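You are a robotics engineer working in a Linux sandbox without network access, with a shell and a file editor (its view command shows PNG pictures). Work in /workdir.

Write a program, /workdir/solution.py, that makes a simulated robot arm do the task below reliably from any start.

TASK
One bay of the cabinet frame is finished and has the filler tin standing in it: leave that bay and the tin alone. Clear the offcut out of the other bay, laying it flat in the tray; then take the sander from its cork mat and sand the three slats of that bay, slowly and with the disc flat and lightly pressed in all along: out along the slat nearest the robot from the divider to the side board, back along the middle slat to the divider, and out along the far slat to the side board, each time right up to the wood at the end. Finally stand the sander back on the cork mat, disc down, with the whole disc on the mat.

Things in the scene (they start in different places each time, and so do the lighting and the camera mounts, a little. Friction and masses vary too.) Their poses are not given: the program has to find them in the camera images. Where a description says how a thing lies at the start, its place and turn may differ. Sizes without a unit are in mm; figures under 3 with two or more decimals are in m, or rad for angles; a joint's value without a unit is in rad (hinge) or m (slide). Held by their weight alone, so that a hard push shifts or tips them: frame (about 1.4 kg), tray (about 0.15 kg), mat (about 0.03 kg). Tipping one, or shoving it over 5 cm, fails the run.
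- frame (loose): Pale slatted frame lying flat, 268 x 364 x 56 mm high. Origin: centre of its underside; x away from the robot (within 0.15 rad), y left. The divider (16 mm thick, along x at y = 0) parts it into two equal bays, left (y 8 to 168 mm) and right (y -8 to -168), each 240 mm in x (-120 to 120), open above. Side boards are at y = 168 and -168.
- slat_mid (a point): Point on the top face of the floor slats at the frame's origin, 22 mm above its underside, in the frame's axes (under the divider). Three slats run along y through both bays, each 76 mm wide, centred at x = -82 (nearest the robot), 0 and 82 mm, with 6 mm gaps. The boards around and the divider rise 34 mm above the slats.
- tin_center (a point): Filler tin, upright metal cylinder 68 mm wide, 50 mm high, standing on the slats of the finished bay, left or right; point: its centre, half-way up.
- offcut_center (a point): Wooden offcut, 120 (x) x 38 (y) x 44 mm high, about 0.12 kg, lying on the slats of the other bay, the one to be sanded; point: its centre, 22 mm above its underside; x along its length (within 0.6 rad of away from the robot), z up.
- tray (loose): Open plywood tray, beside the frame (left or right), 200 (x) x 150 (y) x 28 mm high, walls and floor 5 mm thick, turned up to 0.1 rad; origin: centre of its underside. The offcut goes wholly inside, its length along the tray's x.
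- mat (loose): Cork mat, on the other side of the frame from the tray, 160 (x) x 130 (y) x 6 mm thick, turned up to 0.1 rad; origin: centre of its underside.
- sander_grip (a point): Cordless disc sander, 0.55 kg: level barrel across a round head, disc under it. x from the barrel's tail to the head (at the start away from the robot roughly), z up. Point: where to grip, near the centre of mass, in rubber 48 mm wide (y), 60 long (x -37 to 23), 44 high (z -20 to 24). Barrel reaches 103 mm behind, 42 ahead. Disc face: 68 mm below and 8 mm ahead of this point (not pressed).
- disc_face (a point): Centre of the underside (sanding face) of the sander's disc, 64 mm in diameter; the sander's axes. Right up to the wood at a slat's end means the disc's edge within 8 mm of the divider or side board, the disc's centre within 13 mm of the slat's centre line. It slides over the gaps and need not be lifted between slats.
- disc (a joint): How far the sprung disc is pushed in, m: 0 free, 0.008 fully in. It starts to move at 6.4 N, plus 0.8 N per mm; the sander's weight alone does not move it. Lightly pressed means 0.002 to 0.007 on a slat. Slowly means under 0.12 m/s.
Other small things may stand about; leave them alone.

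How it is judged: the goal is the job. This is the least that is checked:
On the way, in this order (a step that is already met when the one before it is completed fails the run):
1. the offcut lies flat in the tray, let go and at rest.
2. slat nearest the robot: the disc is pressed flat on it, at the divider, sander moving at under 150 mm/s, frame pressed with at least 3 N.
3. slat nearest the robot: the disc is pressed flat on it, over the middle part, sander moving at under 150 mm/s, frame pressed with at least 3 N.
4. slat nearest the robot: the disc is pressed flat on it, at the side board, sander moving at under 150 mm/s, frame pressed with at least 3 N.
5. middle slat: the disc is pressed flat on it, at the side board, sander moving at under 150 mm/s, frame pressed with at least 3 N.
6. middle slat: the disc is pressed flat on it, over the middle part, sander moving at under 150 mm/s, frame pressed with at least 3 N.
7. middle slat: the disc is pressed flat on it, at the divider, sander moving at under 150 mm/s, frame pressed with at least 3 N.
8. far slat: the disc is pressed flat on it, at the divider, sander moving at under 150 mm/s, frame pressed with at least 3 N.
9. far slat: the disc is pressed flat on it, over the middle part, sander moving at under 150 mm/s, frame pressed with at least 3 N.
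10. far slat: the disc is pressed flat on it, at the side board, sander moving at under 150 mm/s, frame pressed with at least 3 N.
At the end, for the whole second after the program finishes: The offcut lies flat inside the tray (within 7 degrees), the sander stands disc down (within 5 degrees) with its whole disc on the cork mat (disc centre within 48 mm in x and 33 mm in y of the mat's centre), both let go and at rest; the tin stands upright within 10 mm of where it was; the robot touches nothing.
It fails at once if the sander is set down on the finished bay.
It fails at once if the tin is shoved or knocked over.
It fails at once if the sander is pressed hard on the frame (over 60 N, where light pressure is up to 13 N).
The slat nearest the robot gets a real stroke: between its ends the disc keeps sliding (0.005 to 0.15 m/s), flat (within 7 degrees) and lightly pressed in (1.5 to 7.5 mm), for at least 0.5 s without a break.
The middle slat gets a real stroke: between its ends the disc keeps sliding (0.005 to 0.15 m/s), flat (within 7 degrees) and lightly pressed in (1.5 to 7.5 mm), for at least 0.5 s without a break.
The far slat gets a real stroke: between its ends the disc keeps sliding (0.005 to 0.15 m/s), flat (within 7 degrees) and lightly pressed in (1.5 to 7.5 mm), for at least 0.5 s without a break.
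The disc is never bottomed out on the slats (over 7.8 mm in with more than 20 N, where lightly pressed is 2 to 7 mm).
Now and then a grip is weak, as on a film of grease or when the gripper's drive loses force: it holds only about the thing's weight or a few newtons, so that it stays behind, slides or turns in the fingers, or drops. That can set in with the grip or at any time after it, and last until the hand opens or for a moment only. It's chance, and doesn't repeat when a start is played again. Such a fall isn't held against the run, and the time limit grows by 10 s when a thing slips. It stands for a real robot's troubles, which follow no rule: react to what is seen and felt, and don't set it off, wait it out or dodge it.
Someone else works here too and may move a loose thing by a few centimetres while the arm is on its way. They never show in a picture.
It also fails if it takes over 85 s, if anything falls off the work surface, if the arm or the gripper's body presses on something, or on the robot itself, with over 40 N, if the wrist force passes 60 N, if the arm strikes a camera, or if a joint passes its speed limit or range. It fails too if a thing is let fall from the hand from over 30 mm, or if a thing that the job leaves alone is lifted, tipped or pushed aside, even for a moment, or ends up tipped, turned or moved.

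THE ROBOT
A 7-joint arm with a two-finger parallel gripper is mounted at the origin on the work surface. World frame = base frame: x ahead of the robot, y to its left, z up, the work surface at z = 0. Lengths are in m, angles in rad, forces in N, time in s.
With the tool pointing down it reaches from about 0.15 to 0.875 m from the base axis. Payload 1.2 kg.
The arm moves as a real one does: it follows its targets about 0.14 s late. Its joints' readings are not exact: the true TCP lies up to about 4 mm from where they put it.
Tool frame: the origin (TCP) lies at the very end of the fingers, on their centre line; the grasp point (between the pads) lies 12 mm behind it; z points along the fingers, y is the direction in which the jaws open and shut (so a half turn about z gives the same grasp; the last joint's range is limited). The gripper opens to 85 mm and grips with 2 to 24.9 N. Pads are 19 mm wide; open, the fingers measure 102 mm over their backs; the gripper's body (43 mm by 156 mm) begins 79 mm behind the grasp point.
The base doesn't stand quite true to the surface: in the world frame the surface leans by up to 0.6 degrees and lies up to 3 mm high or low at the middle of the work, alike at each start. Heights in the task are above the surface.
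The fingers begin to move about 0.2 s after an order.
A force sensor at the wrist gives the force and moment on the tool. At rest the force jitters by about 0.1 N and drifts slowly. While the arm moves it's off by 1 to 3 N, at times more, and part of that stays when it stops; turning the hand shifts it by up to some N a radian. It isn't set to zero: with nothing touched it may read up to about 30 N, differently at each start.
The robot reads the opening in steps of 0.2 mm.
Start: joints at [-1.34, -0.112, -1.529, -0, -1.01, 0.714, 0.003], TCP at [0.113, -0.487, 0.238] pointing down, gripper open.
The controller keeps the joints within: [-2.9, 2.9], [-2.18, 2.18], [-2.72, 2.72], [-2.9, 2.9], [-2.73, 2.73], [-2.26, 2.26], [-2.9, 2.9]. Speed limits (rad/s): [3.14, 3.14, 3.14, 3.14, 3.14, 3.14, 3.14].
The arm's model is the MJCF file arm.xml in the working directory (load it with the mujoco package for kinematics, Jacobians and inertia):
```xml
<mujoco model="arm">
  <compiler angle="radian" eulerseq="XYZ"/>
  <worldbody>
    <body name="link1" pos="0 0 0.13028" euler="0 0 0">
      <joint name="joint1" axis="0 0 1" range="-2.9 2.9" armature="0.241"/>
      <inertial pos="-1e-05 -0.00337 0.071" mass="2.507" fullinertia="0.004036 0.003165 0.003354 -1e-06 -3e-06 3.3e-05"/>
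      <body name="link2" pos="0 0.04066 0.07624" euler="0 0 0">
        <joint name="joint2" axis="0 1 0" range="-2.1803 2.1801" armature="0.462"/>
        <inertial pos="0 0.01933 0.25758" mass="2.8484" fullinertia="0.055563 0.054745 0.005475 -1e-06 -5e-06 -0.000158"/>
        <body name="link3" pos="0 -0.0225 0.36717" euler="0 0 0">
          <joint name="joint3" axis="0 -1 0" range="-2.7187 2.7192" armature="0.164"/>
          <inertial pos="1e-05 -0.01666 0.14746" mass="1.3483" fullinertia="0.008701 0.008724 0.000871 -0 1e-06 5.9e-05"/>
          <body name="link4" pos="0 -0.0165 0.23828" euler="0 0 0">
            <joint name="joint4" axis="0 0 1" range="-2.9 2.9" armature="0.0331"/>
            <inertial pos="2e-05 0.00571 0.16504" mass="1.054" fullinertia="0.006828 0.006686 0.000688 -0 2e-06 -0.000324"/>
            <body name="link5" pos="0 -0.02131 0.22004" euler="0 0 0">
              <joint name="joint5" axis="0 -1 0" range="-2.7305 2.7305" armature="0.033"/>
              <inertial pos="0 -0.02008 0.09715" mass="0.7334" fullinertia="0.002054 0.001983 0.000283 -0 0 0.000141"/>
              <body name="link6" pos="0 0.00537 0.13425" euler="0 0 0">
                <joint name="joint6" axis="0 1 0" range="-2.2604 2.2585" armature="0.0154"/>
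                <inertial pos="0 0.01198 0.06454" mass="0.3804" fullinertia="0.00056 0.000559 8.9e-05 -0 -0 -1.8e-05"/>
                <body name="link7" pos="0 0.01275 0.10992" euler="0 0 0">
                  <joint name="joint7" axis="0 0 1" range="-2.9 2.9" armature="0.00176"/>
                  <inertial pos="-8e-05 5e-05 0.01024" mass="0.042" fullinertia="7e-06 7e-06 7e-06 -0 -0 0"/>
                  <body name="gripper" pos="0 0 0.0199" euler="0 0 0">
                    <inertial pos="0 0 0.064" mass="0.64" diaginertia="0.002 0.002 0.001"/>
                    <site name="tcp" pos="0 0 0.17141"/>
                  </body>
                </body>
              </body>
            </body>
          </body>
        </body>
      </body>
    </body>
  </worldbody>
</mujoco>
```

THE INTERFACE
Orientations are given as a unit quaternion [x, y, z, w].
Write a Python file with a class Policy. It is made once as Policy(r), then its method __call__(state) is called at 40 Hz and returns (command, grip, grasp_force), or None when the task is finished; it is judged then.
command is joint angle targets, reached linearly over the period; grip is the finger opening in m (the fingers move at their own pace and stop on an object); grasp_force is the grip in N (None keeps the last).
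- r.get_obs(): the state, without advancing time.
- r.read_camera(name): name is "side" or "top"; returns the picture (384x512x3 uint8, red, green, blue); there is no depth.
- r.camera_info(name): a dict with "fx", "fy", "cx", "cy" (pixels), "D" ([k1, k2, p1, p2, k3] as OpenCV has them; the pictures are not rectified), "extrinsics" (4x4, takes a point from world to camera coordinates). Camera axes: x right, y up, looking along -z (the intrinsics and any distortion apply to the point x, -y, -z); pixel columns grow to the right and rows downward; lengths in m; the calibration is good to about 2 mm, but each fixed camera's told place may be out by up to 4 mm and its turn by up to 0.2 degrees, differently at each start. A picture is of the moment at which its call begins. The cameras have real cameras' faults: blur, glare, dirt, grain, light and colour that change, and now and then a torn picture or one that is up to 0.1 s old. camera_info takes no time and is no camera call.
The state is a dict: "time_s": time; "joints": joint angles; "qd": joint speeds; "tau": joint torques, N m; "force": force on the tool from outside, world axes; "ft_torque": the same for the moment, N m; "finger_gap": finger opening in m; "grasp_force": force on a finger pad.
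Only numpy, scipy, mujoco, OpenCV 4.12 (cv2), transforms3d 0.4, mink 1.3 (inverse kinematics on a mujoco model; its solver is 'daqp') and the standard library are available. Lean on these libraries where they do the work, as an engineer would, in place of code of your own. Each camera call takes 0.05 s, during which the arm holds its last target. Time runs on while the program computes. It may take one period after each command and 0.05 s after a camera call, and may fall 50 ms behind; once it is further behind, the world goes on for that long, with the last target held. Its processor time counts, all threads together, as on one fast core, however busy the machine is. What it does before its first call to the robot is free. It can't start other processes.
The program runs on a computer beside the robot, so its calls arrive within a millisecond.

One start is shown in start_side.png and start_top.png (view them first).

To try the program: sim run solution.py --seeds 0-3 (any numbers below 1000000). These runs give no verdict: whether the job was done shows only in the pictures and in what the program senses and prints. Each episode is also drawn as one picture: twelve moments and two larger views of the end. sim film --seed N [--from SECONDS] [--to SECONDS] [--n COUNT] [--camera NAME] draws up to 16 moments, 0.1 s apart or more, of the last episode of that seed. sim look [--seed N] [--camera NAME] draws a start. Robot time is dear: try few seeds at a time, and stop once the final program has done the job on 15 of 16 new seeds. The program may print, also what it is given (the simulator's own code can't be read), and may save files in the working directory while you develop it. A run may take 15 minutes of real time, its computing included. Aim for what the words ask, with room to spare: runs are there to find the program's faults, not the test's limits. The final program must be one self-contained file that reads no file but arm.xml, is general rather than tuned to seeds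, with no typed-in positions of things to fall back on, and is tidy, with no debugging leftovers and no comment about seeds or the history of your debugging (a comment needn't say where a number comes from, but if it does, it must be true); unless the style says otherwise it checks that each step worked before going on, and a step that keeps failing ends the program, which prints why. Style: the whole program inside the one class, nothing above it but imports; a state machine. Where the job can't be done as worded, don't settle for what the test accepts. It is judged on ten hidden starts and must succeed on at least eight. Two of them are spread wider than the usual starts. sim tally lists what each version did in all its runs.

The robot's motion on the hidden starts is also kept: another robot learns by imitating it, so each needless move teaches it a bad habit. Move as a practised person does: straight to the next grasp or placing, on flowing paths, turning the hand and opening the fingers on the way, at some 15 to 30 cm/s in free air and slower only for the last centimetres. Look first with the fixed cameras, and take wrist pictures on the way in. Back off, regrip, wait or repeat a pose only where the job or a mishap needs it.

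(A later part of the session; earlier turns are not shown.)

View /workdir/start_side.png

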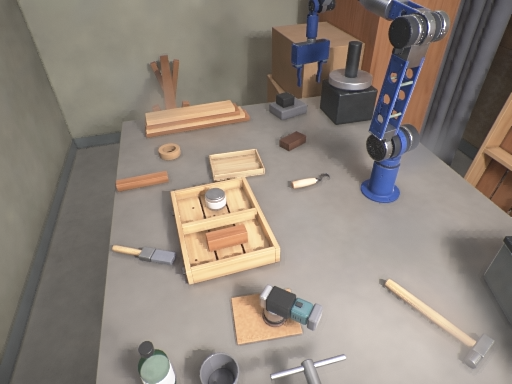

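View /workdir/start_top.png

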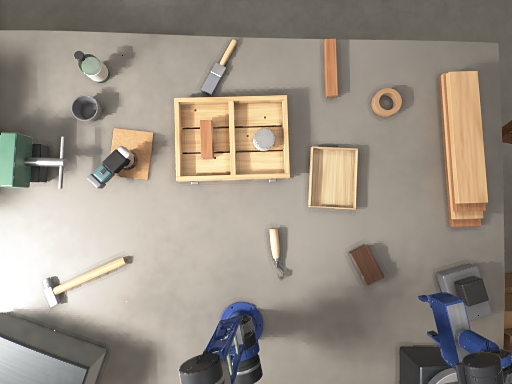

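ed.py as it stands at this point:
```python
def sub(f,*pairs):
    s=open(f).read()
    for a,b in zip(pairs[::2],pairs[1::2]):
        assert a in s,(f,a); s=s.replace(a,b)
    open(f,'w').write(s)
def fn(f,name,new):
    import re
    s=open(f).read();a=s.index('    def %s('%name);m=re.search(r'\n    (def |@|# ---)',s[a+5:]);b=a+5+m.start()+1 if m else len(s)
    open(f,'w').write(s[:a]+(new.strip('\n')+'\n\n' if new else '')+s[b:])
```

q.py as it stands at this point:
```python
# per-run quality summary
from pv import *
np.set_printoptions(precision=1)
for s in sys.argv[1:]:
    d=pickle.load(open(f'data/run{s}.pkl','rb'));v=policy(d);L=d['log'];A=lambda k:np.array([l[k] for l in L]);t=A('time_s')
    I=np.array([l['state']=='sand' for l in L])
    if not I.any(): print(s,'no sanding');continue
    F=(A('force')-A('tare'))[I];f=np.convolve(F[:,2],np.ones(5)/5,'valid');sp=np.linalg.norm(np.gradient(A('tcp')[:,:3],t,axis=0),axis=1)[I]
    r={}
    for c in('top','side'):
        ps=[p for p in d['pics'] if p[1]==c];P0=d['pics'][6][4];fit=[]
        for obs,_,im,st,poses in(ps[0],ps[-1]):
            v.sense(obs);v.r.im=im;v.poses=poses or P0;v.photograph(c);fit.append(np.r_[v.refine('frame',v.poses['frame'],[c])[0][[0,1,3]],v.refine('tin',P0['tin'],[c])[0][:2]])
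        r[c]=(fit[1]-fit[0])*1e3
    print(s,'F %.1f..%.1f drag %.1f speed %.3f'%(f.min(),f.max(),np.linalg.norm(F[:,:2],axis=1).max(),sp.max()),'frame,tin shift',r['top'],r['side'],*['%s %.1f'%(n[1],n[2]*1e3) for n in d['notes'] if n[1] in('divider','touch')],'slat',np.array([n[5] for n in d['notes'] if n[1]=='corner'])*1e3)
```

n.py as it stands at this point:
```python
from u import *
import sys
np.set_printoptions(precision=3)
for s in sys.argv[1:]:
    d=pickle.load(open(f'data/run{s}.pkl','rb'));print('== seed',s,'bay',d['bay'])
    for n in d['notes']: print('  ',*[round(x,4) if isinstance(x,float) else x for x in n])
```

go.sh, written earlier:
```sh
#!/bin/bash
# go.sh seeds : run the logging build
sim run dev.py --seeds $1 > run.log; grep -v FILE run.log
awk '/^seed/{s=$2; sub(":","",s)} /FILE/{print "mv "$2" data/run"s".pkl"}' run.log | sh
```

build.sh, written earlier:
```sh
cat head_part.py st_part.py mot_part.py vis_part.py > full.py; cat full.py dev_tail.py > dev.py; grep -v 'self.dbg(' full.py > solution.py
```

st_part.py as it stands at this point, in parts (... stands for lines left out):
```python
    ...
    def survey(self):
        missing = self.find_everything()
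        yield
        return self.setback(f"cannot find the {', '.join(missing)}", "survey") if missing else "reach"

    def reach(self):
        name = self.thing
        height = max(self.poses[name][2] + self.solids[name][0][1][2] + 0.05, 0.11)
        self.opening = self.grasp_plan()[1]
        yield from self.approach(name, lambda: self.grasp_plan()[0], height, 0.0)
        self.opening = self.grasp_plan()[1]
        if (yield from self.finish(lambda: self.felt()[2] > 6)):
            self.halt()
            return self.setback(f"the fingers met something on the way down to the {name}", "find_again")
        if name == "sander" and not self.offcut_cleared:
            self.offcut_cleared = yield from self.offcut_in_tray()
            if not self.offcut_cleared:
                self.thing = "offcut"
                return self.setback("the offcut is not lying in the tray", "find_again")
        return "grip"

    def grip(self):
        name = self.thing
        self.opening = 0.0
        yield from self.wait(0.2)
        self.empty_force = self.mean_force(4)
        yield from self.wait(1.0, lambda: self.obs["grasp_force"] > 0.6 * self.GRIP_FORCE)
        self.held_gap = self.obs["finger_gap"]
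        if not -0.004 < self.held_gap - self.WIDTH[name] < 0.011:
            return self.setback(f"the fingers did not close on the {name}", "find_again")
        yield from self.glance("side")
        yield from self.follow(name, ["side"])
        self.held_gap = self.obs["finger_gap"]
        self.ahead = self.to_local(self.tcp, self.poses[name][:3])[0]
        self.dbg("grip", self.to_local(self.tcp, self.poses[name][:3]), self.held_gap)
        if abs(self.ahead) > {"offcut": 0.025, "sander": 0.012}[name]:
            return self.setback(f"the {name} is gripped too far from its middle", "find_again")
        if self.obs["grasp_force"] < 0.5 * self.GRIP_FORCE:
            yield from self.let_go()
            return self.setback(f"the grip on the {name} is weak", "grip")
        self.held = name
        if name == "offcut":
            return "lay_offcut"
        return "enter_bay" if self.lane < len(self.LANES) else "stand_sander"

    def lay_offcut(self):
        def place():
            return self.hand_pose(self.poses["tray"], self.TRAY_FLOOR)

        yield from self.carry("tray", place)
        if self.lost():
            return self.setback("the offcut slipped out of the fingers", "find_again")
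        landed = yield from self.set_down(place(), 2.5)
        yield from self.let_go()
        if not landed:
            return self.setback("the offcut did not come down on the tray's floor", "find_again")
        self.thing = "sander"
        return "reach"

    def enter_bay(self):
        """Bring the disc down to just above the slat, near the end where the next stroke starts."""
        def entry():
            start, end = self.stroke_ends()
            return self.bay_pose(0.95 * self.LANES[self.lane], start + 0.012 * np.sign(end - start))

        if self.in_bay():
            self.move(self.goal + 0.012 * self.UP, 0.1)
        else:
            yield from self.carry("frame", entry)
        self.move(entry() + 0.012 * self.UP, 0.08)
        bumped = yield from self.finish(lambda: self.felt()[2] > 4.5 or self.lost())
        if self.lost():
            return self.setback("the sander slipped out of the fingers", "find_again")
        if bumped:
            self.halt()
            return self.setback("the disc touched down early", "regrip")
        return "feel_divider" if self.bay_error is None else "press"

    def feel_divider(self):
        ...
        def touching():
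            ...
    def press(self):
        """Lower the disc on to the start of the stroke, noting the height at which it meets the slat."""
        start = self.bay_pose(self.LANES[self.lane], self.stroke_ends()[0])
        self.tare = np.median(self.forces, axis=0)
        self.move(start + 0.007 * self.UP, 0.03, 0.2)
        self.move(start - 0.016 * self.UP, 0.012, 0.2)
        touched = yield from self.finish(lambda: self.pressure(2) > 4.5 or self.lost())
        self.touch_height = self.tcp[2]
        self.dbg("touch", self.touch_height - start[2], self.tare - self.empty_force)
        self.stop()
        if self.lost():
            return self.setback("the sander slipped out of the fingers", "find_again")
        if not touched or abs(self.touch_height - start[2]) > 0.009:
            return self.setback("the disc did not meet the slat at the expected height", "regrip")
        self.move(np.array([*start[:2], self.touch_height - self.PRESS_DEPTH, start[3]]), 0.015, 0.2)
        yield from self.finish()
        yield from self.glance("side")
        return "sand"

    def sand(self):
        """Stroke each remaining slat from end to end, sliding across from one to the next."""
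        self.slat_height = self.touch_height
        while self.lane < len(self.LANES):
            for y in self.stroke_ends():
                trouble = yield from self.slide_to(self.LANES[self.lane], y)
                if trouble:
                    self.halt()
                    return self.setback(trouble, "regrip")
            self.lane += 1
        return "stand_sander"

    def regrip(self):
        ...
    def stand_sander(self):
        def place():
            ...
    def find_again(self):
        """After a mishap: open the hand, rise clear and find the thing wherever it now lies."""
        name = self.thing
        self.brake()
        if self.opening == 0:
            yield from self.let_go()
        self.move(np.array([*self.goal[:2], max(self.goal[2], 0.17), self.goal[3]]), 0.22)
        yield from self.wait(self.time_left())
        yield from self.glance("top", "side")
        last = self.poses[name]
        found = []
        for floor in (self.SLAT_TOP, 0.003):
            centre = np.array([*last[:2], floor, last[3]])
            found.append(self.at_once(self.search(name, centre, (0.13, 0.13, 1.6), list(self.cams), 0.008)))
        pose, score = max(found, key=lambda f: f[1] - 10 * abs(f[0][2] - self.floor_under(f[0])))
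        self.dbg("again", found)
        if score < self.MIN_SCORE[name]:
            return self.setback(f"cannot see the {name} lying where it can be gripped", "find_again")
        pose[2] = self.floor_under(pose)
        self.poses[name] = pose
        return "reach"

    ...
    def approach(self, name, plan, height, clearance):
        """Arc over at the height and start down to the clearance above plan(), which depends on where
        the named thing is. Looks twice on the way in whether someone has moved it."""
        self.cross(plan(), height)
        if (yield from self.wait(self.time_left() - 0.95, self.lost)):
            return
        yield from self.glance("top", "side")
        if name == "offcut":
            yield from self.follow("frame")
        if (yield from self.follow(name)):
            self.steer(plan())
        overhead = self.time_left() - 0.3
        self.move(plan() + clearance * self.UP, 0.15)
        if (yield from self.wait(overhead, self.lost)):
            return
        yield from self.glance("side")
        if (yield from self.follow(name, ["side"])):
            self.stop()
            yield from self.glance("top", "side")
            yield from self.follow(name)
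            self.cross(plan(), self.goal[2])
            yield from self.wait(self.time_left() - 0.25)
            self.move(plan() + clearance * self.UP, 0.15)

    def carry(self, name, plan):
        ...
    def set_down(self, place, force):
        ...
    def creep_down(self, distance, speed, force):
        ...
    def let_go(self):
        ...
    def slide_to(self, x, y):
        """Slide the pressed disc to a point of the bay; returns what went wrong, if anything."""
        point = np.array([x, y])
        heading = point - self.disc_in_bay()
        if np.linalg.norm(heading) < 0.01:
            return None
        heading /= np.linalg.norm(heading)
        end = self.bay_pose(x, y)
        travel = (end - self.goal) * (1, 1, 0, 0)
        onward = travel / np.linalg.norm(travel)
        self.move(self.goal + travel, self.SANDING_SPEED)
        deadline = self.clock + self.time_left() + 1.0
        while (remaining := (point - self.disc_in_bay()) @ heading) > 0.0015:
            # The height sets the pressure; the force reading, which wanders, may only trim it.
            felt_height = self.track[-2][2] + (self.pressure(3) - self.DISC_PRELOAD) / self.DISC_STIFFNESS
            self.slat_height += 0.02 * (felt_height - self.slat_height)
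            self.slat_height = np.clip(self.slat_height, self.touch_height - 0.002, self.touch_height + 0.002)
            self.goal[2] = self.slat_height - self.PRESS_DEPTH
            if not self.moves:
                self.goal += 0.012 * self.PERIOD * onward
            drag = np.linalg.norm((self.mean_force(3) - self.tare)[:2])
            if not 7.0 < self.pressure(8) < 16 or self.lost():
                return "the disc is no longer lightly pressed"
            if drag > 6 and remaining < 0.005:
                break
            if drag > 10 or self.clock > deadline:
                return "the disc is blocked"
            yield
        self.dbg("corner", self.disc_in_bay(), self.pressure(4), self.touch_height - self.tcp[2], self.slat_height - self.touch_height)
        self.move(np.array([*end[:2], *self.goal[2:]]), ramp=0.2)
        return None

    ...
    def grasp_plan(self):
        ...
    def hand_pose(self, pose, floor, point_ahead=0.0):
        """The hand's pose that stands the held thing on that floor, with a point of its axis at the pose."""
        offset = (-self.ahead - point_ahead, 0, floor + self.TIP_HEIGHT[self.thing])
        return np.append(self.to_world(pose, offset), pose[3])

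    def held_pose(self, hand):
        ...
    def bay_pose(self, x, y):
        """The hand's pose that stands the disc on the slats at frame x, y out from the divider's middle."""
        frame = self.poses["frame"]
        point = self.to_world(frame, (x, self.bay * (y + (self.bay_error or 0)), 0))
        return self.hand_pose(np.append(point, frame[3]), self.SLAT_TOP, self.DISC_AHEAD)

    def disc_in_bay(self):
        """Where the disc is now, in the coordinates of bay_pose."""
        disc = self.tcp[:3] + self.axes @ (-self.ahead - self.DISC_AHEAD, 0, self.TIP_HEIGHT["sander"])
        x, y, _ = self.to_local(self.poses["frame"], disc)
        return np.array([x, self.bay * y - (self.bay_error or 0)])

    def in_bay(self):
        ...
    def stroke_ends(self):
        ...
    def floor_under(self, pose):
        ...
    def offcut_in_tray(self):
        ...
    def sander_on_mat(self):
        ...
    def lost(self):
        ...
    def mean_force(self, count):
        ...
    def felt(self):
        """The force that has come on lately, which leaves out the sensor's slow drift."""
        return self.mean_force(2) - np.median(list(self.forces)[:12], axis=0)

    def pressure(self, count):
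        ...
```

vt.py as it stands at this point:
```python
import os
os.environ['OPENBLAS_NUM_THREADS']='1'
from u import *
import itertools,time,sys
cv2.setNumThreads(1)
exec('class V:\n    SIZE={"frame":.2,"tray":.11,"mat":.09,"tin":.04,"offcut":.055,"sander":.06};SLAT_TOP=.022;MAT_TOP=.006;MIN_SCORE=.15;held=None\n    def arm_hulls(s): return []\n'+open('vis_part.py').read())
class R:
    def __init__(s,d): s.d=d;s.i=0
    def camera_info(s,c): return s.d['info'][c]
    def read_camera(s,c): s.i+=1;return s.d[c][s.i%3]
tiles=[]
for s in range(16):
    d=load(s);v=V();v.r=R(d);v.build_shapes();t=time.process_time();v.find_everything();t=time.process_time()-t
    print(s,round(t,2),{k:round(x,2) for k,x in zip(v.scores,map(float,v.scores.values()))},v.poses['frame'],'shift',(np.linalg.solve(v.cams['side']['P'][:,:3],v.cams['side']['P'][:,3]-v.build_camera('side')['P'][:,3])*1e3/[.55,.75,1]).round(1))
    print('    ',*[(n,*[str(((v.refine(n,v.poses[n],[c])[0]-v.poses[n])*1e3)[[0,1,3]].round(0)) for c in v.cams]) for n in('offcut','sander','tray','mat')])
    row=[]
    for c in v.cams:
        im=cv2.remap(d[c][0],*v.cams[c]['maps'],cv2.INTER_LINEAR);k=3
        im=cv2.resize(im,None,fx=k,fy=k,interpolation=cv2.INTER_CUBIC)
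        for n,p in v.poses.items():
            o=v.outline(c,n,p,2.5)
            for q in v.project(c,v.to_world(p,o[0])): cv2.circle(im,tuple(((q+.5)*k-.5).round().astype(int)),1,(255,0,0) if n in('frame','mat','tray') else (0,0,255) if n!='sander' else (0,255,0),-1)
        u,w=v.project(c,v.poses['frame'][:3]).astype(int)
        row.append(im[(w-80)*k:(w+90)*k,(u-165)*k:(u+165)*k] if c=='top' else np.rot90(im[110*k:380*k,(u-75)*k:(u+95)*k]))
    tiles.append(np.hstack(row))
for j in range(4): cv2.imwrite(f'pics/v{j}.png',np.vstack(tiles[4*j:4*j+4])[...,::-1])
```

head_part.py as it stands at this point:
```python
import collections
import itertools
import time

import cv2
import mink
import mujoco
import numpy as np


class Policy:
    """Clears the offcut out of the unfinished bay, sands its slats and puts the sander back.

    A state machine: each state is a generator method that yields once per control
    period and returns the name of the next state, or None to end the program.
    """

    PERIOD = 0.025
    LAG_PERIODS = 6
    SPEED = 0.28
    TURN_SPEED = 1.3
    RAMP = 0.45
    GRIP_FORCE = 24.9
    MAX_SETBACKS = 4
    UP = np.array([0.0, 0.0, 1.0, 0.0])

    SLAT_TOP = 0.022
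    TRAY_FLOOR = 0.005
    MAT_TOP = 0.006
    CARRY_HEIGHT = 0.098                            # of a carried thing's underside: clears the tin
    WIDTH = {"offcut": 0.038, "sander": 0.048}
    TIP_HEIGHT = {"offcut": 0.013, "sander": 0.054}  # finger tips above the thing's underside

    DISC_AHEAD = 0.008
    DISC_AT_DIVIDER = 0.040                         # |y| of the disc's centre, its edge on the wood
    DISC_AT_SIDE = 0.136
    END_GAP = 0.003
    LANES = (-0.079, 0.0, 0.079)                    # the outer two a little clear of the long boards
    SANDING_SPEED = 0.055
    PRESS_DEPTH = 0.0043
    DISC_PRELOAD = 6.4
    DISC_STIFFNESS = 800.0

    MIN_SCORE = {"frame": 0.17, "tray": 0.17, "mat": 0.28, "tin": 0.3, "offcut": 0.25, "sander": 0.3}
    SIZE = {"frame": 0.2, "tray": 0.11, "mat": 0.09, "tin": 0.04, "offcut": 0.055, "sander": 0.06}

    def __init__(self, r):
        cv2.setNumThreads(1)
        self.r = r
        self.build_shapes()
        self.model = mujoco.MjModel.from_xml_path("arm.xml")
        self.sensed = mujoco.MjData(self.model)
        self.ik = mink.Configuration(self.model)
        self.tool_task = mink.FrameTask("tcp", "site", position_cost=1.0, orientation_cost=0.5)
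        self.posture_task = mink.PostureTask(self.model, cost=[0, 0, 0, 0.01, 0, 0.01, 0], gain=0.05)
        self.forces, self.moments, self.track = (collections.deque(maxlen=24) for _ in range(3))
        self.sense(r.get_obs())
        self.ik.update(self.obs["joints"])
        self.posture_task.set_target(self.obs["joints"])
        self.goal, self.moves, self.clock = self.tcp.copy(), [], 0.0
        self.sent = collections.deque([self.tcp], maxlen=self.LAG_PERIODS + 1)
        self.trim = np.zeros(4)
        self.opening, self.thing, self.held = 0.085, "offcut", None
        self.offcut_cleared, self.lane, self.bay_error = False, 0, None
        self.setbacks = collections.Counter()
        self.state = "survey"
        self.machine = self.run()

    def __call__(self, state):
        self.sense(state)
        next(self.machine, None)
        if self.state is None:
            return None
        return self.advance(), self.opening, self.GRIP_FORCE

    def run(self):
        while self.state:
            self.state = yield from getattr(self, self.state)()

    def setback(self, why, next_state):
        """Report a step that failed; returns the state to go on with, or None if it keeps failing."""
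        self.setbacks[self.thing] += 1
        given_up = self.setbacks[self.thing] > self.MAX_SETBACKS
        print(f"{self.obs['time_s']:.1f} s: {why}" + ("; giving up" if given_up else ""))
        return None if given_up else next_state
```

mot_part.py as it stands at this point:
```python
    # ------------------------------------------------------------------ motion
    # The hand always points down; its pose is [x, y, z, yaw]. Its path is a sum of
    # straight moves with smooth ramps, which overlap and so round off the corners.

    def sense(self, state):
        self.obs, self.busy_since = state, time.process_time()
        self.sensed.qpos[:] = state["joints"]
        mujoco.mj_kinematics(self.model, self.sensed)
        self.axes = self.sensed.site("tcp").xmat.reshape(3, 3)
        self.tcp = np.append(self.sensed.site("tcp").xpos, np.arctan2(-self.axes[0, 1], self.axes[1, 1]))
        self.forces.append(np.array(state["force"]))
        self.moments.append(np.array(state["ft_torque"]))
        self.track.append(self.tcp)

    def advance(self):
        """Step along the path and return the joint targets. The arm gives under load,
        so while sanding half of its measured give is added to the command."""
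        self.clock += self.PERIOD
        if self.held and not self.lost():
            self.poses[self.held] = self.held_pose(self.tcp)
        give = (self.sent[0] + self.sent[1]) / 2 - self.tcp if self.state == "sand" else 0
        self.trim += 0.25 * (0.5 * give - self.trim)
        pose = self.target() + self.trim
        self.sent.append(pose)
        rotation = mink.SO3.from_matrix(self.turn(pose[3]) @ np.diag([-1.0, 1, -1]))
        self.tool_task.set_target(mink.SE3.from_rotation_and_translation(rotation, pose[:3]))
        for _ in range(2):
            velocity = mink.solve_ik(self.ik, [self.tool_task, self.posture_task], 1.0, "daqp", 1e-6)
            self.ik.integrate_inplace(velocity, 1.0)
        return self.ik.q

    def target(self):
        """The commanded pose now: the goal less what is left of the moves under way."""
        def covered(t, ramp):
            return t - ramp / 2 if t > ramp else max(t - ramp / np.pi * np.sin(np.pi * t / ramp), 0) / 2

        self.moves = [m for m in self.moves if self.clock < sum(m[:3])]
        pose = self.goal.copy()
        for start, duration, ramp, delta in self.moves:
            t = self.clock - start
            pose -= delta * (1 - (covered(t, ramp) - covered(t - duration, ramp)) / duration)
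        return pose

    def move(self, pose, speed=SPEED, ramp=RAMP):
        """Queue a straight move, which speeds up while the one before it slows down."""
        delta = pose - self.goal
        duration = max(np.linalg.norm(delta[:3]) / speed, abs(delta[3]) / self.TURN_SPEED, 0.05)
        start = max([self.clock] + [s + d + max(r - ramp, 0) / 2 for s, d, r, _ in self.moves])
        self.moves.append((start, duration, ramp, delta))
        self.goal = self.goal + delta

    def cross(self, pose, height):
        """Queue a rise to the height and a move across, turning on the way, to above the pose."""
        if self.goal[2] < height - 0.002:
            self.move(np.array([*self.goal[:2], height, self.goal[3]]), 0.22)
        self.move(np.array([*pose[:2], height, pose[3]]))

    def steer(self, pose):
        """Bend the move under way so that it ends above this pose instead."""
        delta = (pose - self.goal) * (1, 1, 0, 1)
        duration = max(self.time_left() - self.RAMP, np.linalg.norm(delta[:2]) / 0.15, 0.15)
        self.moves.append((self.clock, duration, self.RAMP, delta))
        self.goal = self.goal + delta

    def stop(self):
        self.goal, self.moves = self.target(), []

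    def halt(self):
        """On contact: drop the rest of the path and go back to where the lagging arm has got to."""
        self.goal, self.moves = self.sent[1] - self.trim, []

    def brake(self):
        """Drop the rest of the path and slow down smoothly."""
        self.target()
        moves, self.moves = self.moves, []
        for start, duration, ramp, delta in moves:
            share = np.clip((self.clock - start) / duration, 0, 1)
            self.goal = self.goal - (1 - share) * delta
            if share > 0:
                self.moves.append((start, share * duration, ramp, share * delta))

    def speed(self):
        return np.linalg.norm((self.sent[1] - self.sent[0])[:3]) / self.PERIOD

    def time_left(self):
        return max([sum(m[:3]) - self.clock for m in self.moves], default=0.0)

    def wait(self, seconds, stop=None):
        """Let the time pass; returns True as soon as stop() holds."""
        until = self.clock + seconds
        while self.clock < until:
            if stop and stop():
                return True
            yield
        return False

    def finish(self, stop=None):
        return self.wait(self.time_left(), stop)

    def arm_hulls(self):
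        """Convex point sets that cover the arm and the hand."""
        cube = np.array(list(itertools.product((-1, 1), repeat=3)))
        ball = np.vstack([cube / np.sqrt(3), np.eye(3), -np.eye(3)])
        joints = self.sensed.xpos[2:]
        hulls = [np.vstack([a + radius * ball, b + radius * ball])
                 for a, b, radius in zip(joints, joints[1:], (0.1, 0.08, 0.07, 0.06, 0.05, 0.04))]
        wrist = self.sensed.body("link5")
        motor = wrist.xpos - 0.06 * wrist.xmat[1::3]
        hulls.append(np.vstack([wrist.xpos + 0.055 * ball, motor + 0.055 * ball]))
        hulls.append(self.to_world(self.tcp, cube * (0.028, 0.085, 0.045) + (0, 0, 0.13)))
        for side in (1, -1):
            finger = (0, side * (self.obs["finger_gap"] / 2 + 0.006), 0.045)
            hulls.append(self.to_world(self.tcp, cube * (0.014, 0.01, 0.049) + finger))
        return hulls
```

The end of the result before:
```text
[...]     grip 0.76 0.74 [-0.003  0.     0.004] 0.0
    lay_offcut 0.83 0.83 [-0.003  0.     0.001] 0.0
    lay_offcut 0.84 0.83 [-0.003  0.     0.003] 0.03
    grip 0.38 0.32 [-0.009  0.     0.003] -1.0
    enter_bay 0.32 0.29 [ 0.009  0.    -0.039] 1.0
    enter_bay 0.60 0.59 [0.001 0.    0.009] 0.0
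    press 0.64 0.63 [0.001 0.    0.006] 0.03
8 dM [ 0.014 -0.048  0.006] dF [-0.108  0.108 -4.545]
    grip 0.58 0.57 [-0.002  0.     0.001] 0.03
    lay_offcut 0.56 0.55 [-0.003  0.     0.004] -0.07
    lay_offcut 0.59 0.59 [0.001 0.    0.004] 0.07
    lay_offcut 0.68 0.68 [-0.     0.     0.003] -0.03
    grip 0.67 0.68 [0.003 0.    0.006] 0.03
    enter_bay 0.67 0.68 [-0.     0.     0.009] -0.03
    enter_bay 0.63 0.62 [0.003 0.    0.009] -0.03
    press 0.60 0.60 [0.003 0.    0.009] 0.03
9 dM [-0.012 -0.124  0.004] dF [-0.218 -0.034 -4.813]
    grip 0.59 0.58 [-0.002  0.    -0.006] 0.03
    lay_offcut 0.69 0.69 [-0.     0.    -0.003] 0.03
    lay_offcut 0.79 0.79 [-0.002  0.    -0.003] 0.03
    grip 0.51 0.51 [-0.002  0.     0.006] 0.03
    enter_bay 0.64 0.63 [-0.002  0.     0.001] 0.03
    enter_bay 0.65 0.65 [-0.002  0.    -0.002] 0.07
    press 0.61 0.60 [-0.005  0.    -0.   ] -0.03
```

```bash
cd /workdir; cat > st_part.py <<'E'
    # ------------------------------------------------------------------ states

    def survey(self):
        missing = self.find_everything()
        yield
        return self.setback(f"cannot find the {', '.join(missing)}", "survey") if missing else "reach"

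    def reach(self):
        name = self.thing
        height = max(self.poses[name][2] + self.HEIGHT[name] + 0.05, 0.116)
        self.opening, self.lean_goal = self.grasp_plan()[1], self.pitches[name]
        yield from self.approach(name, lambda: self.grasp_plan()[0], height, 0.0)
        self.opening = self.grasp_plan()[1]
        if name == "sander" and not self.offcut_cleared:
            yield from self.follow("tray")
            yield from self.follow("offcut")
            self.offcut_cleared = self.offcut_in_tray()
            if not self.offcut_cleared:
                self.thing = "offcut"
                return self.setback("the offcut is not lying in the tray", "find_again")
        if (yield from self.finish(lambda: self.felt()[2] > 6)):
            self.halt()
            return self.setback(f"the fingers met something on the way down to the {name}", "find_again")
        return "grip"

    def grip(self):
        name = self.thing
        self.opening = 0.0
        yield from self.wait(0.2)
        self.empty_force = self.mean_force(4)
        yield from self.wait(0.6, lambda: not self.grip_weak())
        yield from self.wait(0.05)
        if not -0.004 < self.obs["finger_gap"] - self.WIDTH[name] < 0.011:
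            return self.setback(f"the fingers did not close on the {name}", "find_again")
        if self.grip_weak():
            yield from self.let_go()
            return self.setback(f"the grip on the {name} is weak", "grip")
        in_hand = self.to_local(self.tcp, self.poses[name][:3]) @ self.tip(self.pitches[name])
        self.held, self.ahead, self.below = name, in_hand[0], -in_hand[2]
        self.dbg("grip", in_hand, self.obs["finger_gap"])
        self.lean_goal = self.pitches[name] = 0.0
        if name == "offcut":
            return "lay_offcut"
        return "enter_bay" if self.lane < len(self.LANES) else "stand_sander"

    def lay_offcut(self):
        def place():
            return self.hand_pose(self.poses["tray"], self.TRAY_FLOOR)

        yield from self.carry("tray", place)
        if self.lost():
            return self.dropped()
        landed = yield from self.set_down(place(), 2.5)
        yield from self.let_go()
        if not landed:
            return self.setback("the offcut did not come down on the tray's floor", "find_again")
        self.thing = "sander"
        return "reach"

    def enter_bay(self):
        """Bring the disc down to just above the slat, near the end where the next stroke starts."""
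        def entry():
            start, end = self.stroke_ends()
            return self.bay_pose(0.95 * self.LANES[self.lane], start + 0.012 * np.sign(end - start))

        if self.in_bay():
            self.move(self.goal + 0.014 * self.UP, 0.06, 0.3)
        elif (yield from self.carry("frame", entry)):
            return self.setback("the sander has shifted in the fingers", "reseat")
        self.move(entry() + 0.011 * self.UP, 0.08)
        bumped = yield from self.finish(lambda: self.felt()[2] > 4.5 or self.lost())
        if self.lost():
            return self.dropped()
        if bumped:
            self.halt()
            return self.setback("the disc touched down early", "reseat")
        return "feel_wood"

    def feel_wood(self):
        """The cameras cannot place the slats' ends closely enough, so touch the wood where the stroke starts.
        The frame slides at a few newtons; the wrist's moment shows a far lighter touch than its force."""
        start, end = self.stroke_ends()
        direction = np.sign(end - start)
        axis, away = self.turn(self.poses["frame"][3]).T[:2] * self.bay * direction
        speed, under_way = 0.015, self.clock + 0.45

        def touching():
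            moments = np.array(self.moments) @ axis
            push = moments[-2:].min() - np.median(moments[:16])
            stalled = (self.track[-3] - self.tcp)[:3] @ away < 0.9 * speed * self.PERIOD
            return self.lost() or push > 0.35 or (push > 0.07 and stalled and self.clock > under_way)

        self.move(self.goal - 0.03 * np.append(away, 0), speed, 0.2)
        touched = yield from self.finish(touching)
        self.goal, self.moves = np.append(self.tcp[:2] + 0.001 * away[:2], self.goal[2:]), []
        error = self.disc_in_bay()[1] - (start - direction * self.END_GAP)
        self.dbg("divider", error)
        if self.lost():
            return self.dropped()
        if not touched or abs(error) > 0.012:
            return self.setback("the wood at the slat's end is not where it was seen", "reseat")
        self.bay_error += error
        return "press"

    def press(self):
        """Lower the disc on to the start of the stroke, noting the height at which it meets the slat."""
        start = self.bay_pose(self.LANES[self.lane], self.stroke_ends()[0])
        self.tare = np.median(self.forces, axis=0)
        self.move(start + 0.007 * self.UP, 0.03, 0.2)
        self.move(start - 0.014 * self.UP, 0.012, 0.2)
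        yield from self.glance("side")
        if (yield from self.check_hold()):
            self.stop()
            return self.setback("the sander has shifted in the fingers", "reseat")
        touched = yield from self.finish(lambda: self.pressure(2) > 4.5 or self.lost())
        self.stop()
        self.touch_height = self.slat_height = self.tcp[2]
        self.dbg("touch", self.touch_height - start[2], self.tare - self.empty_force)
        if self.lost():
            return self.dropped()
        if not touched or abs(self.touch_height - start[2]) > 0.008:
            return self.setback("the disc did not meet the slat at the expected height", "reseat")
        self.move(np.array([*start[:2], self.touch_height - self.PRESS_DEPTH, start[3]]), 0.015, 0.2)
        yield from self.wait(1.0, lambda: self.touch_height - self.tcp[2] > 0.75 * self.PRESS_DEPTH)
        return "sand"

    def sand(self):
        """Stroke each remaining slat from end to end, sliding across from one to the next."""
        while self.lane < len(self.LANES):
            for y in self.stroke_ends():
                trouble = yield from self.slide_to(self.LANES[self.lane], y)
                if trouble:
                    self.goal, self.moves = np.append(self.tcp[:2], self.goal[2:]), []
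                    return self.setback(trouble, "reseat")
            self.lane += 1
        return "stand_sander"

    def stand_sander(self):
        def place():
            return self.hand_pose(np.append(self.poses["mat"][:3], yaw), self.MAT_TOP, self.DISC_AHEAD)

        yaw = np.clip(self.goal[3], -0.3, 0.3)
        yield from self.carry("mat", place)
        if self.lost():
            return self.dropped()
        yield from self.set_down(place(), 4.0)
        yield from self.let_go()
        self.move(self.goal + 0.075 * self.UP, 0.2)
        yield from self.finish()
        if not ((yield from self.locate(0.04, 0.4)) and self.sander_on_mat()):
            return self.setback("the sander is not seen standing on the mat", "find_again")
        return "done"

    def done(self):
        print("job done")
        yield

    def reseat(self):
        """After a slip: stand the sander on its disc in the bay and take hold of it afresh."""
        if self.lost():
            return "find_again"
        yield from self.glance("side")
        shifted = yield from self.check_hold()
        standing = self.mean_force(4)[2] - self.empty_force[2] > -2.5
        on_slats = self.tcp[2] - self.below < self.SLAT_TOP + 0.015
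        if not (standing and on_slats) or (shifted and abs(self.lean_goal) > 0.1):
            spot = self.bay_pose(*np.clip(self.disc_in_bay(), (-0.06, 0.065), (0.06, 0.11)))
            self.cross(spot, max(self.goal[2] + 0.015 * standing, spot[2] + 0.02))
            yield from self.wait(abs(self.lean_goal - self.lean) / self.LEAN_SPEED)
            yield from self.set_down(spot, 4.0)
        yield from self.let_go()
        yield from self.wait(abs(self.lean) / self.LEAN_SPEED + 0.1)
        if not (yield from self.locate(0.03, 0.1)):
            return "find_again"
        grasp, self.opening = self.grasp_plan()
        offset = self.to_local(self.tcp, grasp[:3])
        if abs(offset[1]) > 0.014:
            return "find_again"
        self.lean_goal = self.pitches["sander"]
        self.move(np.append(self.to_world(self.tcp, offset * (1, 0, 1)), self.goal[3]), 0.06, 0.3)
        yield from self.wait(max(self.time_left(), abs(self.lean_goal) / self.LEAN_SPEED))
        return "grip"

    def find_again(self):
        """After a mishap: open the hand, rise clear and find the thing wherever it now lies."""
        name = self.thing
        self.brake()
        if self.opening == 0:
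            yield from self.let_go()
        self.move(np.array([*self.goal[:2], max(self.goal[2], 0.16), self.goal[3]]), 0.22)
        yield from self.finish()
        last = self.poses[name]
        found = yield from self.locate(0.13, 1.6)
        if not found or np.linalg.norm((self.poses[name] - last)[:2]) > 0.03:
            self.poses[name] = last
            self.move(np.array([max(last[0] - 0.19, 0.22), self.goal[1], 0.2, self.goal[3]]))
            yield from self.finish()
            if not (yield from self.locate(0.17, 1.6)):
                print(f"giving up: cannot see the {name} lying so that it can be gripped")
                return None
        for other in ("frame", "tray", "mat", "tin"):
            yield from self.follow(other)
        if name == "offcut" and self.offcut_in_tray():
            self.thing, self.offcut_cleared = "sander", True
        return "done" if self.lane == len(self.LANES) and self.sander_on_mat() else "reach"

    # ------------------------------------------------------------------ steps within states

    def approach(self, name, plan, height, clearance):
        """Arc over at the height and start down to the clearance above plan(), which depends on where
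        the named thing is. Looks twice on the way in whether someone has moved it."""
        self.cross(plan(), height)
        if (yield from self.wait(self.time_left() - 0.95, self.lost)):
            return
        yield from self.glance("top", "side")
        if name == "offcut":
            yield from self.follow("frame")
        if (yield from self.follow(name)):
            self.steer(plan())
        overhead = self.time_left() - 0.3
        self.move(plan() + clearance * self.UP, 0.15)
        if (yield from self.wait(overhead, self.lost)):
            return
        yield from self.glance("side")
        if not (yield from self.follow(name, ["side"])):
            return
        if name in ("tray", "mat"):
            self.steer(plan())
            return
        self.stop()
        yield from self.glance("top", "side")
        yield from self.follow(name)
        self.cross(plan(), self.goal[2])
        yield from self.wait(self.time_left() - 0.25)
        self.move(plan() + clearance * self.UP, 0.15)

    def carry(self, name, plan):
        """Take the held thing over to the named one; returns whether it has shifted in the fingers."""
        yield from self.approach(name, plan, self.CARRY_HEIGHT + self.below, 0.035)
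        if not (yield from self.check_hold()):
            return False
        self.brake()
        self.move(plan() + 0.04 * self.UP, 0.1)
        yield from self.wait(max(self.time_left(), abs(self.lean_goal - self.lean) / self.LEAN_SPEED), self.lost)
        return True

    def check_hold(self):
        """If the held thing has slid or turned in the fingers, allow for that and return True."""
        fit = None if self.lost() else (yield from self.fit_in_hand())
        if fit:
            slide, pitch = fit
            ahead, _, up = slide @ self.tip(pitch)
            self.ahead += ahead
            self.below -= up
            self.lean_goal = np.clip(self.lean - pitch, -0.7, 0.7)
        return bool(fit)

    def set_down(self, place, force):
        """Lower the held thing until it is felt to stand; returns whether it does so at the place."""
        self.move(place + 0.005 * self.UP, 0.07)
        self.move(place - 0.02 * self.UP, 0.018)
        landed = yield from self.finish(lambda: self.lost() or self.felt()[2] > force + 10 * self.speed())
        self.halt()
        self.dbg("landed", landed, self.tcp[2] - place[2])
        return landed and not self.lost() and self.tcp[2] - place[2] < 0.018

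    def let_go(self):
        pose = self.poses[self.thing]
        pose[2] = self.floor_under(pose)
        self.held = None
        self.opening = min(max(self.obs["finger_gap"], self.WIDTH[self.thing]) + 0.024, 0.085)
        yield from self.wait(0.8, lambda: self.obs["finger_gap"] > self.opening - 0.014)
        self.lean_goal = 0.0

    def slide_to(self, x, y):
        """Slide the pressed disc to a point of the bay; returns what went wrong, if anything."""
        point = np.array([x, y])
        heading = point - self.disc_in_bay()
        if np.linalg.norm(heading) < 0.01:
            return None
        heading /= np.linalg.norm(heading)
        end = self.bay_pose(x, y)
        travel = (end - self.goal) * (1, 1, 0, 0)
        onward = travel / np.linalg.norm(travel)
        self.move(self.goal + travel, self.SANDING_SPEED)
        deadline = self.clock + self.time_left() + 1.0
        while (remaining := (point - self.disc_in_bay()) @ heading) > 0.0015:
            # The height sets the pressure; the force reading, which wanders, may only trim it.
            felt_height = self.track[-2][2] + (self.pressure(3) - self.DISC_PRELOAD) / self.DISC_STIFFNESS
            self.slat_height += 0.02 * (felt_height - self.slat_height)
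            self.slat_height = np.clip(self.slat_height, self.touch_height - 0.002, self.touch_height + 0.002)
            self.goal[2] = self.slat_height - self.PRESS_DEPTH
            if not self.moves:      # friction holds the arm back of its target: ease it on
                self.goal += 0.014 * self.PERIOD * onward
            drag = np.linalg.norm((self.mean_force(3) - self.tare)[:2])
            if self.lost() or self.grip_weak():
                return "the grip on the sander has gone weak"
            if not 7.4 < self.pressure(6) < 16:
                return "the disc is no longer lightly pressed"
            if drag > 5.5 and remaining < 0.005:
                break
            if drag > 9 or self.clock > deadline:
                return "the disc is blocked"
            yield
        self.dbg("corner", self.disc_in_bay(), self.pressure(4), self.touch_height - self.tcp[2], self.slat_height - self.touch_height)
        self.move(np.array([*end[:2], *self.goal[2:]]), ramp=0.2)
        return None

    def dropped(self):
        return self.setback(f"the {self.thing} slipped out of the fingers", "find_again")

    # ------------------------------------------------------------------ geometry and checks

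    def grasp_plan(self):
        """The hand's pose and opening for gripping the thing, the fingers clear of what stands around it."""
        name = self.thing
        pose = self.poses[name]
        grasp = np.append(self.to_world(pose, self.tip(self.pitches[name]) @ self.GRASP_POINT[name]), pose[3])
        if name == "sander":
            return grasp, 0.082
        half_gaps = np.arange(0.022, 0.0365, 0.001)
        for shift in (0, -0.015, 0.015, -0.03, 0.03):
            steps = []
            for side in (1, -1):
                backs = self.grid(side * (half_gaps + 0.013), (shift - 0.01, shift + 0.01), [0])[:, [1, 0, 2]]
                free = ~self.obstructed(self.to_world(grasp, backs)).reshape(-1, 2).any(1)
                steps.append(np.cumprod(free).sum())
            if min(steps):
                left, right = half_gaps[np.array(steps) - 1]
                return np.append(self.to_world(grasp, (shift, (left - right) / 2, 0)), pose[3]), left + right
        grasp[2] = pose[2] + self.HEIGHT[name] - 0.008      # hemmed in: take it by its top
        return grasp, 0.06

    def obstructed(self, points):
        """Which finger tips would be in or just beyond a board of the frame, a wall of the tray or the tin."""
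        x, y, z = np.abs(self.to_local(self.poses["frame"], points)).T
        frame = (z < 0.058) & (x < 0.137) & (y < 0.185) & ((x > 0.12) | (y > 0.168) | (y < 0.009))
        x, y, z = np.abs(self.to_local(self.poses["tray"], points)).T
        tray = (z < 0.03) & (x < 0.111) & (y < 0.086) & ((x > 0.095) | (y > 0.07))
        return frame | tray | (np.linalg.norm(points[:, :2] - self.poses["tin"][:2], axis=1) < 0.038)

    def hand_pose(self, pose, floor, point_ahead=0.0):
        """The hand's pose that stands the held thing on that floor, with a point of its axis at the pose."""
        return np.append(self.to_world(pose, (-self.ahead - point_ahead, 0, floor + self.below)), pose[3])

    def held_pose(self, hand):
        return np.append(self.to_world(hand, (self.ahead, 0, -self.below)), hand[3])

    def bay_pose(self, x, y):
        """The hand's pose that stands the disc on the slats at frame x, y out from the divider's middle."""
        frame = self.poses["frame"]
        point = self.to_world(frame, (x, self.bay * (y + self.bay_error), 0))
        return self.hand_pose(np.append(point, frame[3]), self.SLAT_TOP, self.DISC_AHEAD)

    def disc_in_bay(self):
        """Where the disc is now, in the coordinates of bay_pose."""
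        offset = self.tip(-self.lean) @ (-self.ahead - self.DISC_AHEAD, 0, self.below)
        x, y, _ = self.to_local(self.poses["frame"], self.tcp[:3] + self.axes @ offset)
        return np.array([x, self.bay * y - self.bay_error])

    def in_bay(self):
        x, y = self.disc_in_bay()
        return abs(x) < 0.095 and 0.033 < y < 0.143

    def stroke_ends(self):
        ends = (self.DISC_AT_DIVIDER + self.END_GAP, self.DISC_AT_SIDE - self.END_GAP)
        return ends[::-1] if self.lane % 2 else ends

    def floor_under(self, pose):
        for name, floor in (("frame", self.SLAT_TOP), ("tray", self.TRAY_FLOOR), ("mat", self.MAT_TOP)):
            far_corner = self.parts[name][0][0][-1]
            if (np.abs(self.to_local(self.poses[name], pose[:3])) < far_corner)[:2].all():
                return floor
        return 0.0

    def offcut_in_tray(self):
        offcut, tray = self.poses["offcut"], self.poses["tray"]
        corners = self.to_local(tray, self.to_world(offcut, self.parts["offcut"][0][0]))
        return (self.scores["offcut"] > self.MIN_SCORE["offcut"] and not self.pitches["offcut"]
                and (np.abs(corners[:, :2]) < (0.098, 0.073)).all() and abs(np.sin(offcut[3] - tray[3])) < 0.3)

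    def sander_on_mat(self):
        disc = self.to_local(self.poses["mat"], self.to_world(self.poses["sander"], (self.DISC_AHEAD, 0, 0)))
        return (np.abs(disc[:2]) < (0.04, 0.025)).all() and abs(self.pitches["sander"]) < 0.25

    def lost(self):
        return bool(self.held) and self.obs["finger_gap"] < self.WIDTH[self.held] - 0.008

    def grip_weak(self):
        return self.obs["grasp_force"] < 0.6 * self.GRIP_FORCE

    def mean_force(self, count):
        return np.mean(list(self.forces)[-count:], axis=0)

    def felt(self):
        """The force that has come on lately, which leaves out the sensor's slow drift."""
        return self.mean_force(2) - np.median(list(self.forces)[:12], axis=0)

    def pressure(self, count):
        return self.mean_force(count)[2] - self.tare[2]

E
python - <<'E'
from ed import *
H,S,M,V='head_part.py','st_part.py','mot_part.py','vis_part.py'
sub(H,'''    TIP_HEIGHT = {"offcut": 0.013, "sander": 0.054}  # finger tips above the thing's underside
''','''    HEIGHT = {"offcut": 0.044, "sander": 0.092}
    GRASP_POINT = {"offcut": (0, 0, 0.012), "sander": (-0.009, 0, 0.054)}   # of the finger tips
''','PRESS_DEPTH = 0.0043','PRESS_DEPTH = 0.004','SANDING_SPEED = 0.055','SANDING_SPEED = 0.05','False, 0, None','False, 0, 0.0',
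'self.trim = np.zeros(4)','self.trim, self.lean, self.lean_goal = np.zeros(4), 0.0, 0.0','    RAMP =','    LEAN_SPEED = 0.7\n    RAMP =',
'        self.setbacks =','        self.pitches = collections.defaultdict(float)\n        self.setbacks =')
sub(M,'''        rotation = mink.SO3.from_matrix(self.turn(pose[3]) @ np''','''        self.lean += np.clip(10 * (self.lean_goal - self.lean), -self.LEAN_SPEED, self.LEAN_SPEED) * self.PERIOD
        rotation = mink.SO3.from_matrix(self.turn(pose[3]) @ self.tip(self.lean) @ np''',
'''    # The hand always points down; its pose is [x, y, z, yaw]. Its path is a sum of
    # straight moves with smooth ramps, which overlap and so round off the corners.''','''    # The hand's pose is [x, y, z, yaw]; it points down, and leans only for a thing that has tipped.
    # Its path is a sum of straight moves with smooth ramps, which overlap and so round off the corners.''',
'self.to_world(self.tcp, cube * (0.028, 0.085, 0.045) + (0, 0, 0.13))','self.tcp[:3] + (cube * (0.028, 0.085, 0.045) - (0, 0, 0.13)) @ self.axes.T',
'self.to_world(self.tcp, cube * (0.014, 0.01, 0.049) + finger)','self.tcp[:3] + (cube * (0.014, 0.01, 0.049) - finger) @ self.axes.T')
sub(V,'self.TIP_HEIGHT[name] + 0.012','self.below','return (slide, pitch) if score > 1.1 * unmoved else (np.zeros(3), 0.0)','return (slide, pitch) if score > max(1.1 * unmoved, 0.47) else None',
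'Reports no change unless that fits clearly worse.','None unless that fits clearly better than no change.',
'self.refine(name, old, cams, (0.002,))','self.refine(name, old, cams, (0.002,), self.pitches[name])','cams, 0.008, 2)','cams, 0.008, 2, self.pitches[name])',
'''    def fit_in_hand(''','''    def locate(self, radius, swing):
        """With the arm still, find the current thing near its last place, level or tipped lengthwise."""
        name, cams = self.thing, list(self.cams)
        yield from self.glance(*cams)
        fits = []
        for pitch in self.LIES[name]:
            rise = self.HEEL[name] * abs(np.sin(pitch))
            pose = np.array([*self.poses[name][:2], 0.012 + rise, self.poses[name][3]])
            pose, _ = self.at_once(self.search(name, pose, (radius, radius, swing), cams, 0.011, 3, pitch))
            pose[2] = self.floor_under(pose) + rise
            pose, score = self.at_once(self.search(name, pose, (0.02, 0.02, 0.15), cams, 0.005, 1, pitch))
            merit = score + self.plausibility(name, pose[None], cams)[0] - 0.04 * bool(pitch)
            fits.append((merit, score, pose, pitch))
        self.dbg("locate", *["\\n        %.2f %.2f %s %.2f" % f for f in fits])
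        _, score, pose, pitch = max(fits, key=lambda fit: fit[0])
        if score < 1.35 * self.MIN_SCORE[name]:
            return False
        if name == "offcut":
            pose[3] = (pose[3] + np.pi / 2) % np.pi - np.pi / 2
        self.poses[name], self.scores[name], self.pitches[name] = pose, score, pitch
        return True

    def fit_in_hand(''')
sub(H,'    SIZE =','''    LIES = {"offcut": (0.0, -0.35, 0.35), "sander": (0.0, -0.2, -0.48)}     # pitches a fallen thing may rest at,
    HEEL = {"offcut": 0.06, "sander": 0.024}                                # on an edge this far from its origin
    SIZE =''')
E
cat > inj.sh <<'E'
#!/bin/bash
# inj.sh seed state delay duration force : logging build with a deliberately weakened grip
cat dev.py > inj.py; cat >> inj.py <<X

_Dev=Policy
class Policy(_Dev):
    t0=None;over=False
    def __call__(s,st):
        t=st['time_s']
        if s.t0 is None and s.state=='$2': s.t0=t+$3
        on=s.t0 is not None and s.t0<t<s.t0+$4 and not s.over
        if on and s.opening>0: s.over=True;on=False
        if s.t0 is not None and st['grasp_force']>.5: st=dict(st,grasp_force=24.8)
        o=_Dev.__call__(s,st)
        return o and (o[0],o[1],$5 if on else o[2])
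X
sim run inj.py --seeds $1 > run.log; grep -v FILE run.log
awk '/^seed/{s=$2; sub(":","",s)} /FILE/{print "mv "$2" data/run"s".pkl"}' run.log | sh
E
chmod +x inj.sh; sh build.sh; ./go.sh 10-15; python q.py 10 11 12 13 14 15; python n.py 11
```

```text
seed 10: ran (34.85 s, 0.55 s of it while the program computed)
  peaks (forces smoothed over 0.04 s; joint_speed as a share of its limit): {'wrist_N': 6.68, 'joint_speed': 0.21}
  printed:
    job done
seed 11: ran (37.29 s, 0.52 s of it while the program computed)
  peaks (forces smoothed over 0.04 s; joint_speed as a share of its limit): {'wrist_N': 7.18, 'joint_speed': 0.24}
  printed:
    job done
seed 12: ran (35.95 s, 0.47 s of it while the program computed)
  peaks (forces smoothed over 0.04 s; joint_speed as a share of its limit): {'wrist_N': 7.14, 'joint_speed': 0.26}
  printed:
    job done
seed 13: ran (34.78 s, 0.42 s of it while the program computed)
  peaks (forces smoothed over 0.04 s; joint_speed as a share of its limit): {'wrist_N': 7.53, 'joint_speed': 0.26}; upsets: ['tray was moved 32 mm at 1.7 s']
  printed:
    job done
seed 14: ran (34.62 s, 0.42 s of it while the program computed)
  peaks (forces smoothed over 0.04 s; joint_speed as a share of its limit): {'wrist_N': 7.15, 'joint_speed': 0.32}
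  printed:
    job done
seed 15: ran (37.1 s, 0.65 s of it while the program computed)
  peaks (forces smoothed over 0.04 s; joint_speed as a share of its limit): {'wrist_N': 7.1, 'joint_speed': 0.29}
  printed:
    job done
seed 10 drawn, picture: /workdir/pics/film_32_10.png
seed 11 drawn, picture: /workdir/pics/film_32_11.png
seed 12 drawn, picture: /workdir/pics/film_32_12.png
seed 13 drawn, picture: /workdir/pics/film_32_13.png
seed 14 drawn, picture: /workdir/pics/film_32_14.png
seed 15 drawn, picture: /workdir/pics/film_32_15.png
6 run
10 F 9.1..11.4 drag 3.7 speed 0.074 frame,tin shift [0.  0.6 3.  0.  0. ] [ 0.6  1.2 -1.5  0.6  0.6] divider 2.2 touch -1.3 slat [0.8 1.  0.9 0.7 0.7]
11 F 9.1..11.2 drag 4.5 speed 0.085 frame,tin shift [0. 0. 0. 0. 0.] [ 0.  -0.6  0.   0.   0.3] divider 2.6 touch -1.6 slat [ 0.2 -0.1  0.1  0.4  0.2]
12 F 8.8..11.4 drag 5.1 speed 0.083 frame,tin shift [0.  0.  0.  0.6 0.6] [ 0.6  0.6  0.  -0.6 -1.5] divider 0.4 touch 1.1 slat [ 0.1 -0.1 -0.1  0.2 -0.1]
13 F 8.3..11.1 drag 3.9 speed 0.081 frame,tin shift [-0.6  0.   0.   0.  -0.3] [0.  0.  0.  0.  0.6] divider 0.7 touch 1.1 slat [0.3 0.1 0.1 0.4 0.2]
14 F 9.0..11.2 drag 4.2 speed 0.076 frame,tin shift [ 0.   0.   0.   0.3 -0.6] [0.  0.  1.5 0.  0. ] divider 1.8 touch 5.0 slat [0.6 0.6 0.5 0.2 0.5]
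15 F 8.8..11.5 drag 3.8 speed 0.075 frame,tin shift [0. 0. 0. 0. 0.] [0. 0. 0. 0. 0.] divider 0.2 touch -1.7 slat [0.4 0.2 0.2 0.4 0.2]
== seed 11 bay 1
   3.01 follow frame False [0.    0.001 0.    0.003] [0.35  0.351 0.35  0.351]
   3.03 follow offcut False [0.001 0.005 0.    0.076] [0.446 0.436 0.47  0.455]
   3.53 follow offcut False [0.002 0.004 0.    0.098] [0.668 0.672 1.068 1.072]
   4.83 grip [-0.     0.    -0.012] 0.0381
   5.88 follow tray False [0.    0.001 0.    0.   ] [0.24  0.249 0.24  0.249]
   6.41 follow tray False [0. 0. 0. 0.] [0.507 0.507 0.507 0.507]
   6.46 inhand 0.5829 0.4923 [0.004 0.    0.01 ] -0.0717
   7.88 landed True 0.012
   11.03 follow sander False [-0.    0.    0.   -0.04] [0.555 0.559 0.555 0.559]
   11.56 follow sander False [-0.001 -0.003  0.     0.003] [0.613 0.616 0.613 0.616]
   11.58 follow tray False [ 0.    -0.001  0.    -0.005] [0.277 0.28  0.277 0.28 ]
   11.61 follow offcut False [-0.002 -0.004  0.    -0.016] [0.529 0.541 0.132 0.144]
   12.93 grip [ 0.01  -0.002 -0.054] 0.0478
   14.58 follow frame False [0.    0.001 0.    0.   ] [0.33  0.329 0.33  0.329]
   15.11 follow frame False [0.    0.001 0.    0.003] [0.456 0.458 0.456 0.458]
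   15.18 inhand 0.6539 0.6501 [-0.002  0.     0.012] -0.034
   17.03 divider 0.0026
   17.18 inhand 0.6382 0.6272 [0.001 0.    0.012] 0.034
   18.36 touch -0.0016 [-0.093  0.086 -5.   ]
   21.18 corner [-0.079  0.132] 10.7743 0.0051 0.0002
   23.61 corner [-0.002  0.136] 10.601 0.0057 -0.0001
   25.95 corner [-0.     0.044] 9.9871 0.0039 0.0001
   28.4 corner [0.078 0.042] 10.5715 0.0046 0.0004
   30.73 corner [0.079 0.132] 9.4519 0.0038 0.0002
   32.58 follow mat False [0.001 0.    0.    0.013] [0.474 0.487 0.474 0.487]
   33.12 follow mat False [ 0.    -0.009  0.    -0.01 ] [0.525 0.591 0.525 0.591]
   33.17 inhand 0.7365 0.7365 [-0.     0.     0.007] 0.034
   34.42 landed True 0.0001
   35.91 locate 
        0.58 0.58 [ 0.5037 -0.2923  0.006  -0.1275] 0.00 
        0.43 0.47 [ 0.5177 -0.2881  0.0108  0.0175] -0.20 
        0.26 0.30 [ 0.5334 -0.2894  0.0171  0.0425] -0.48
```

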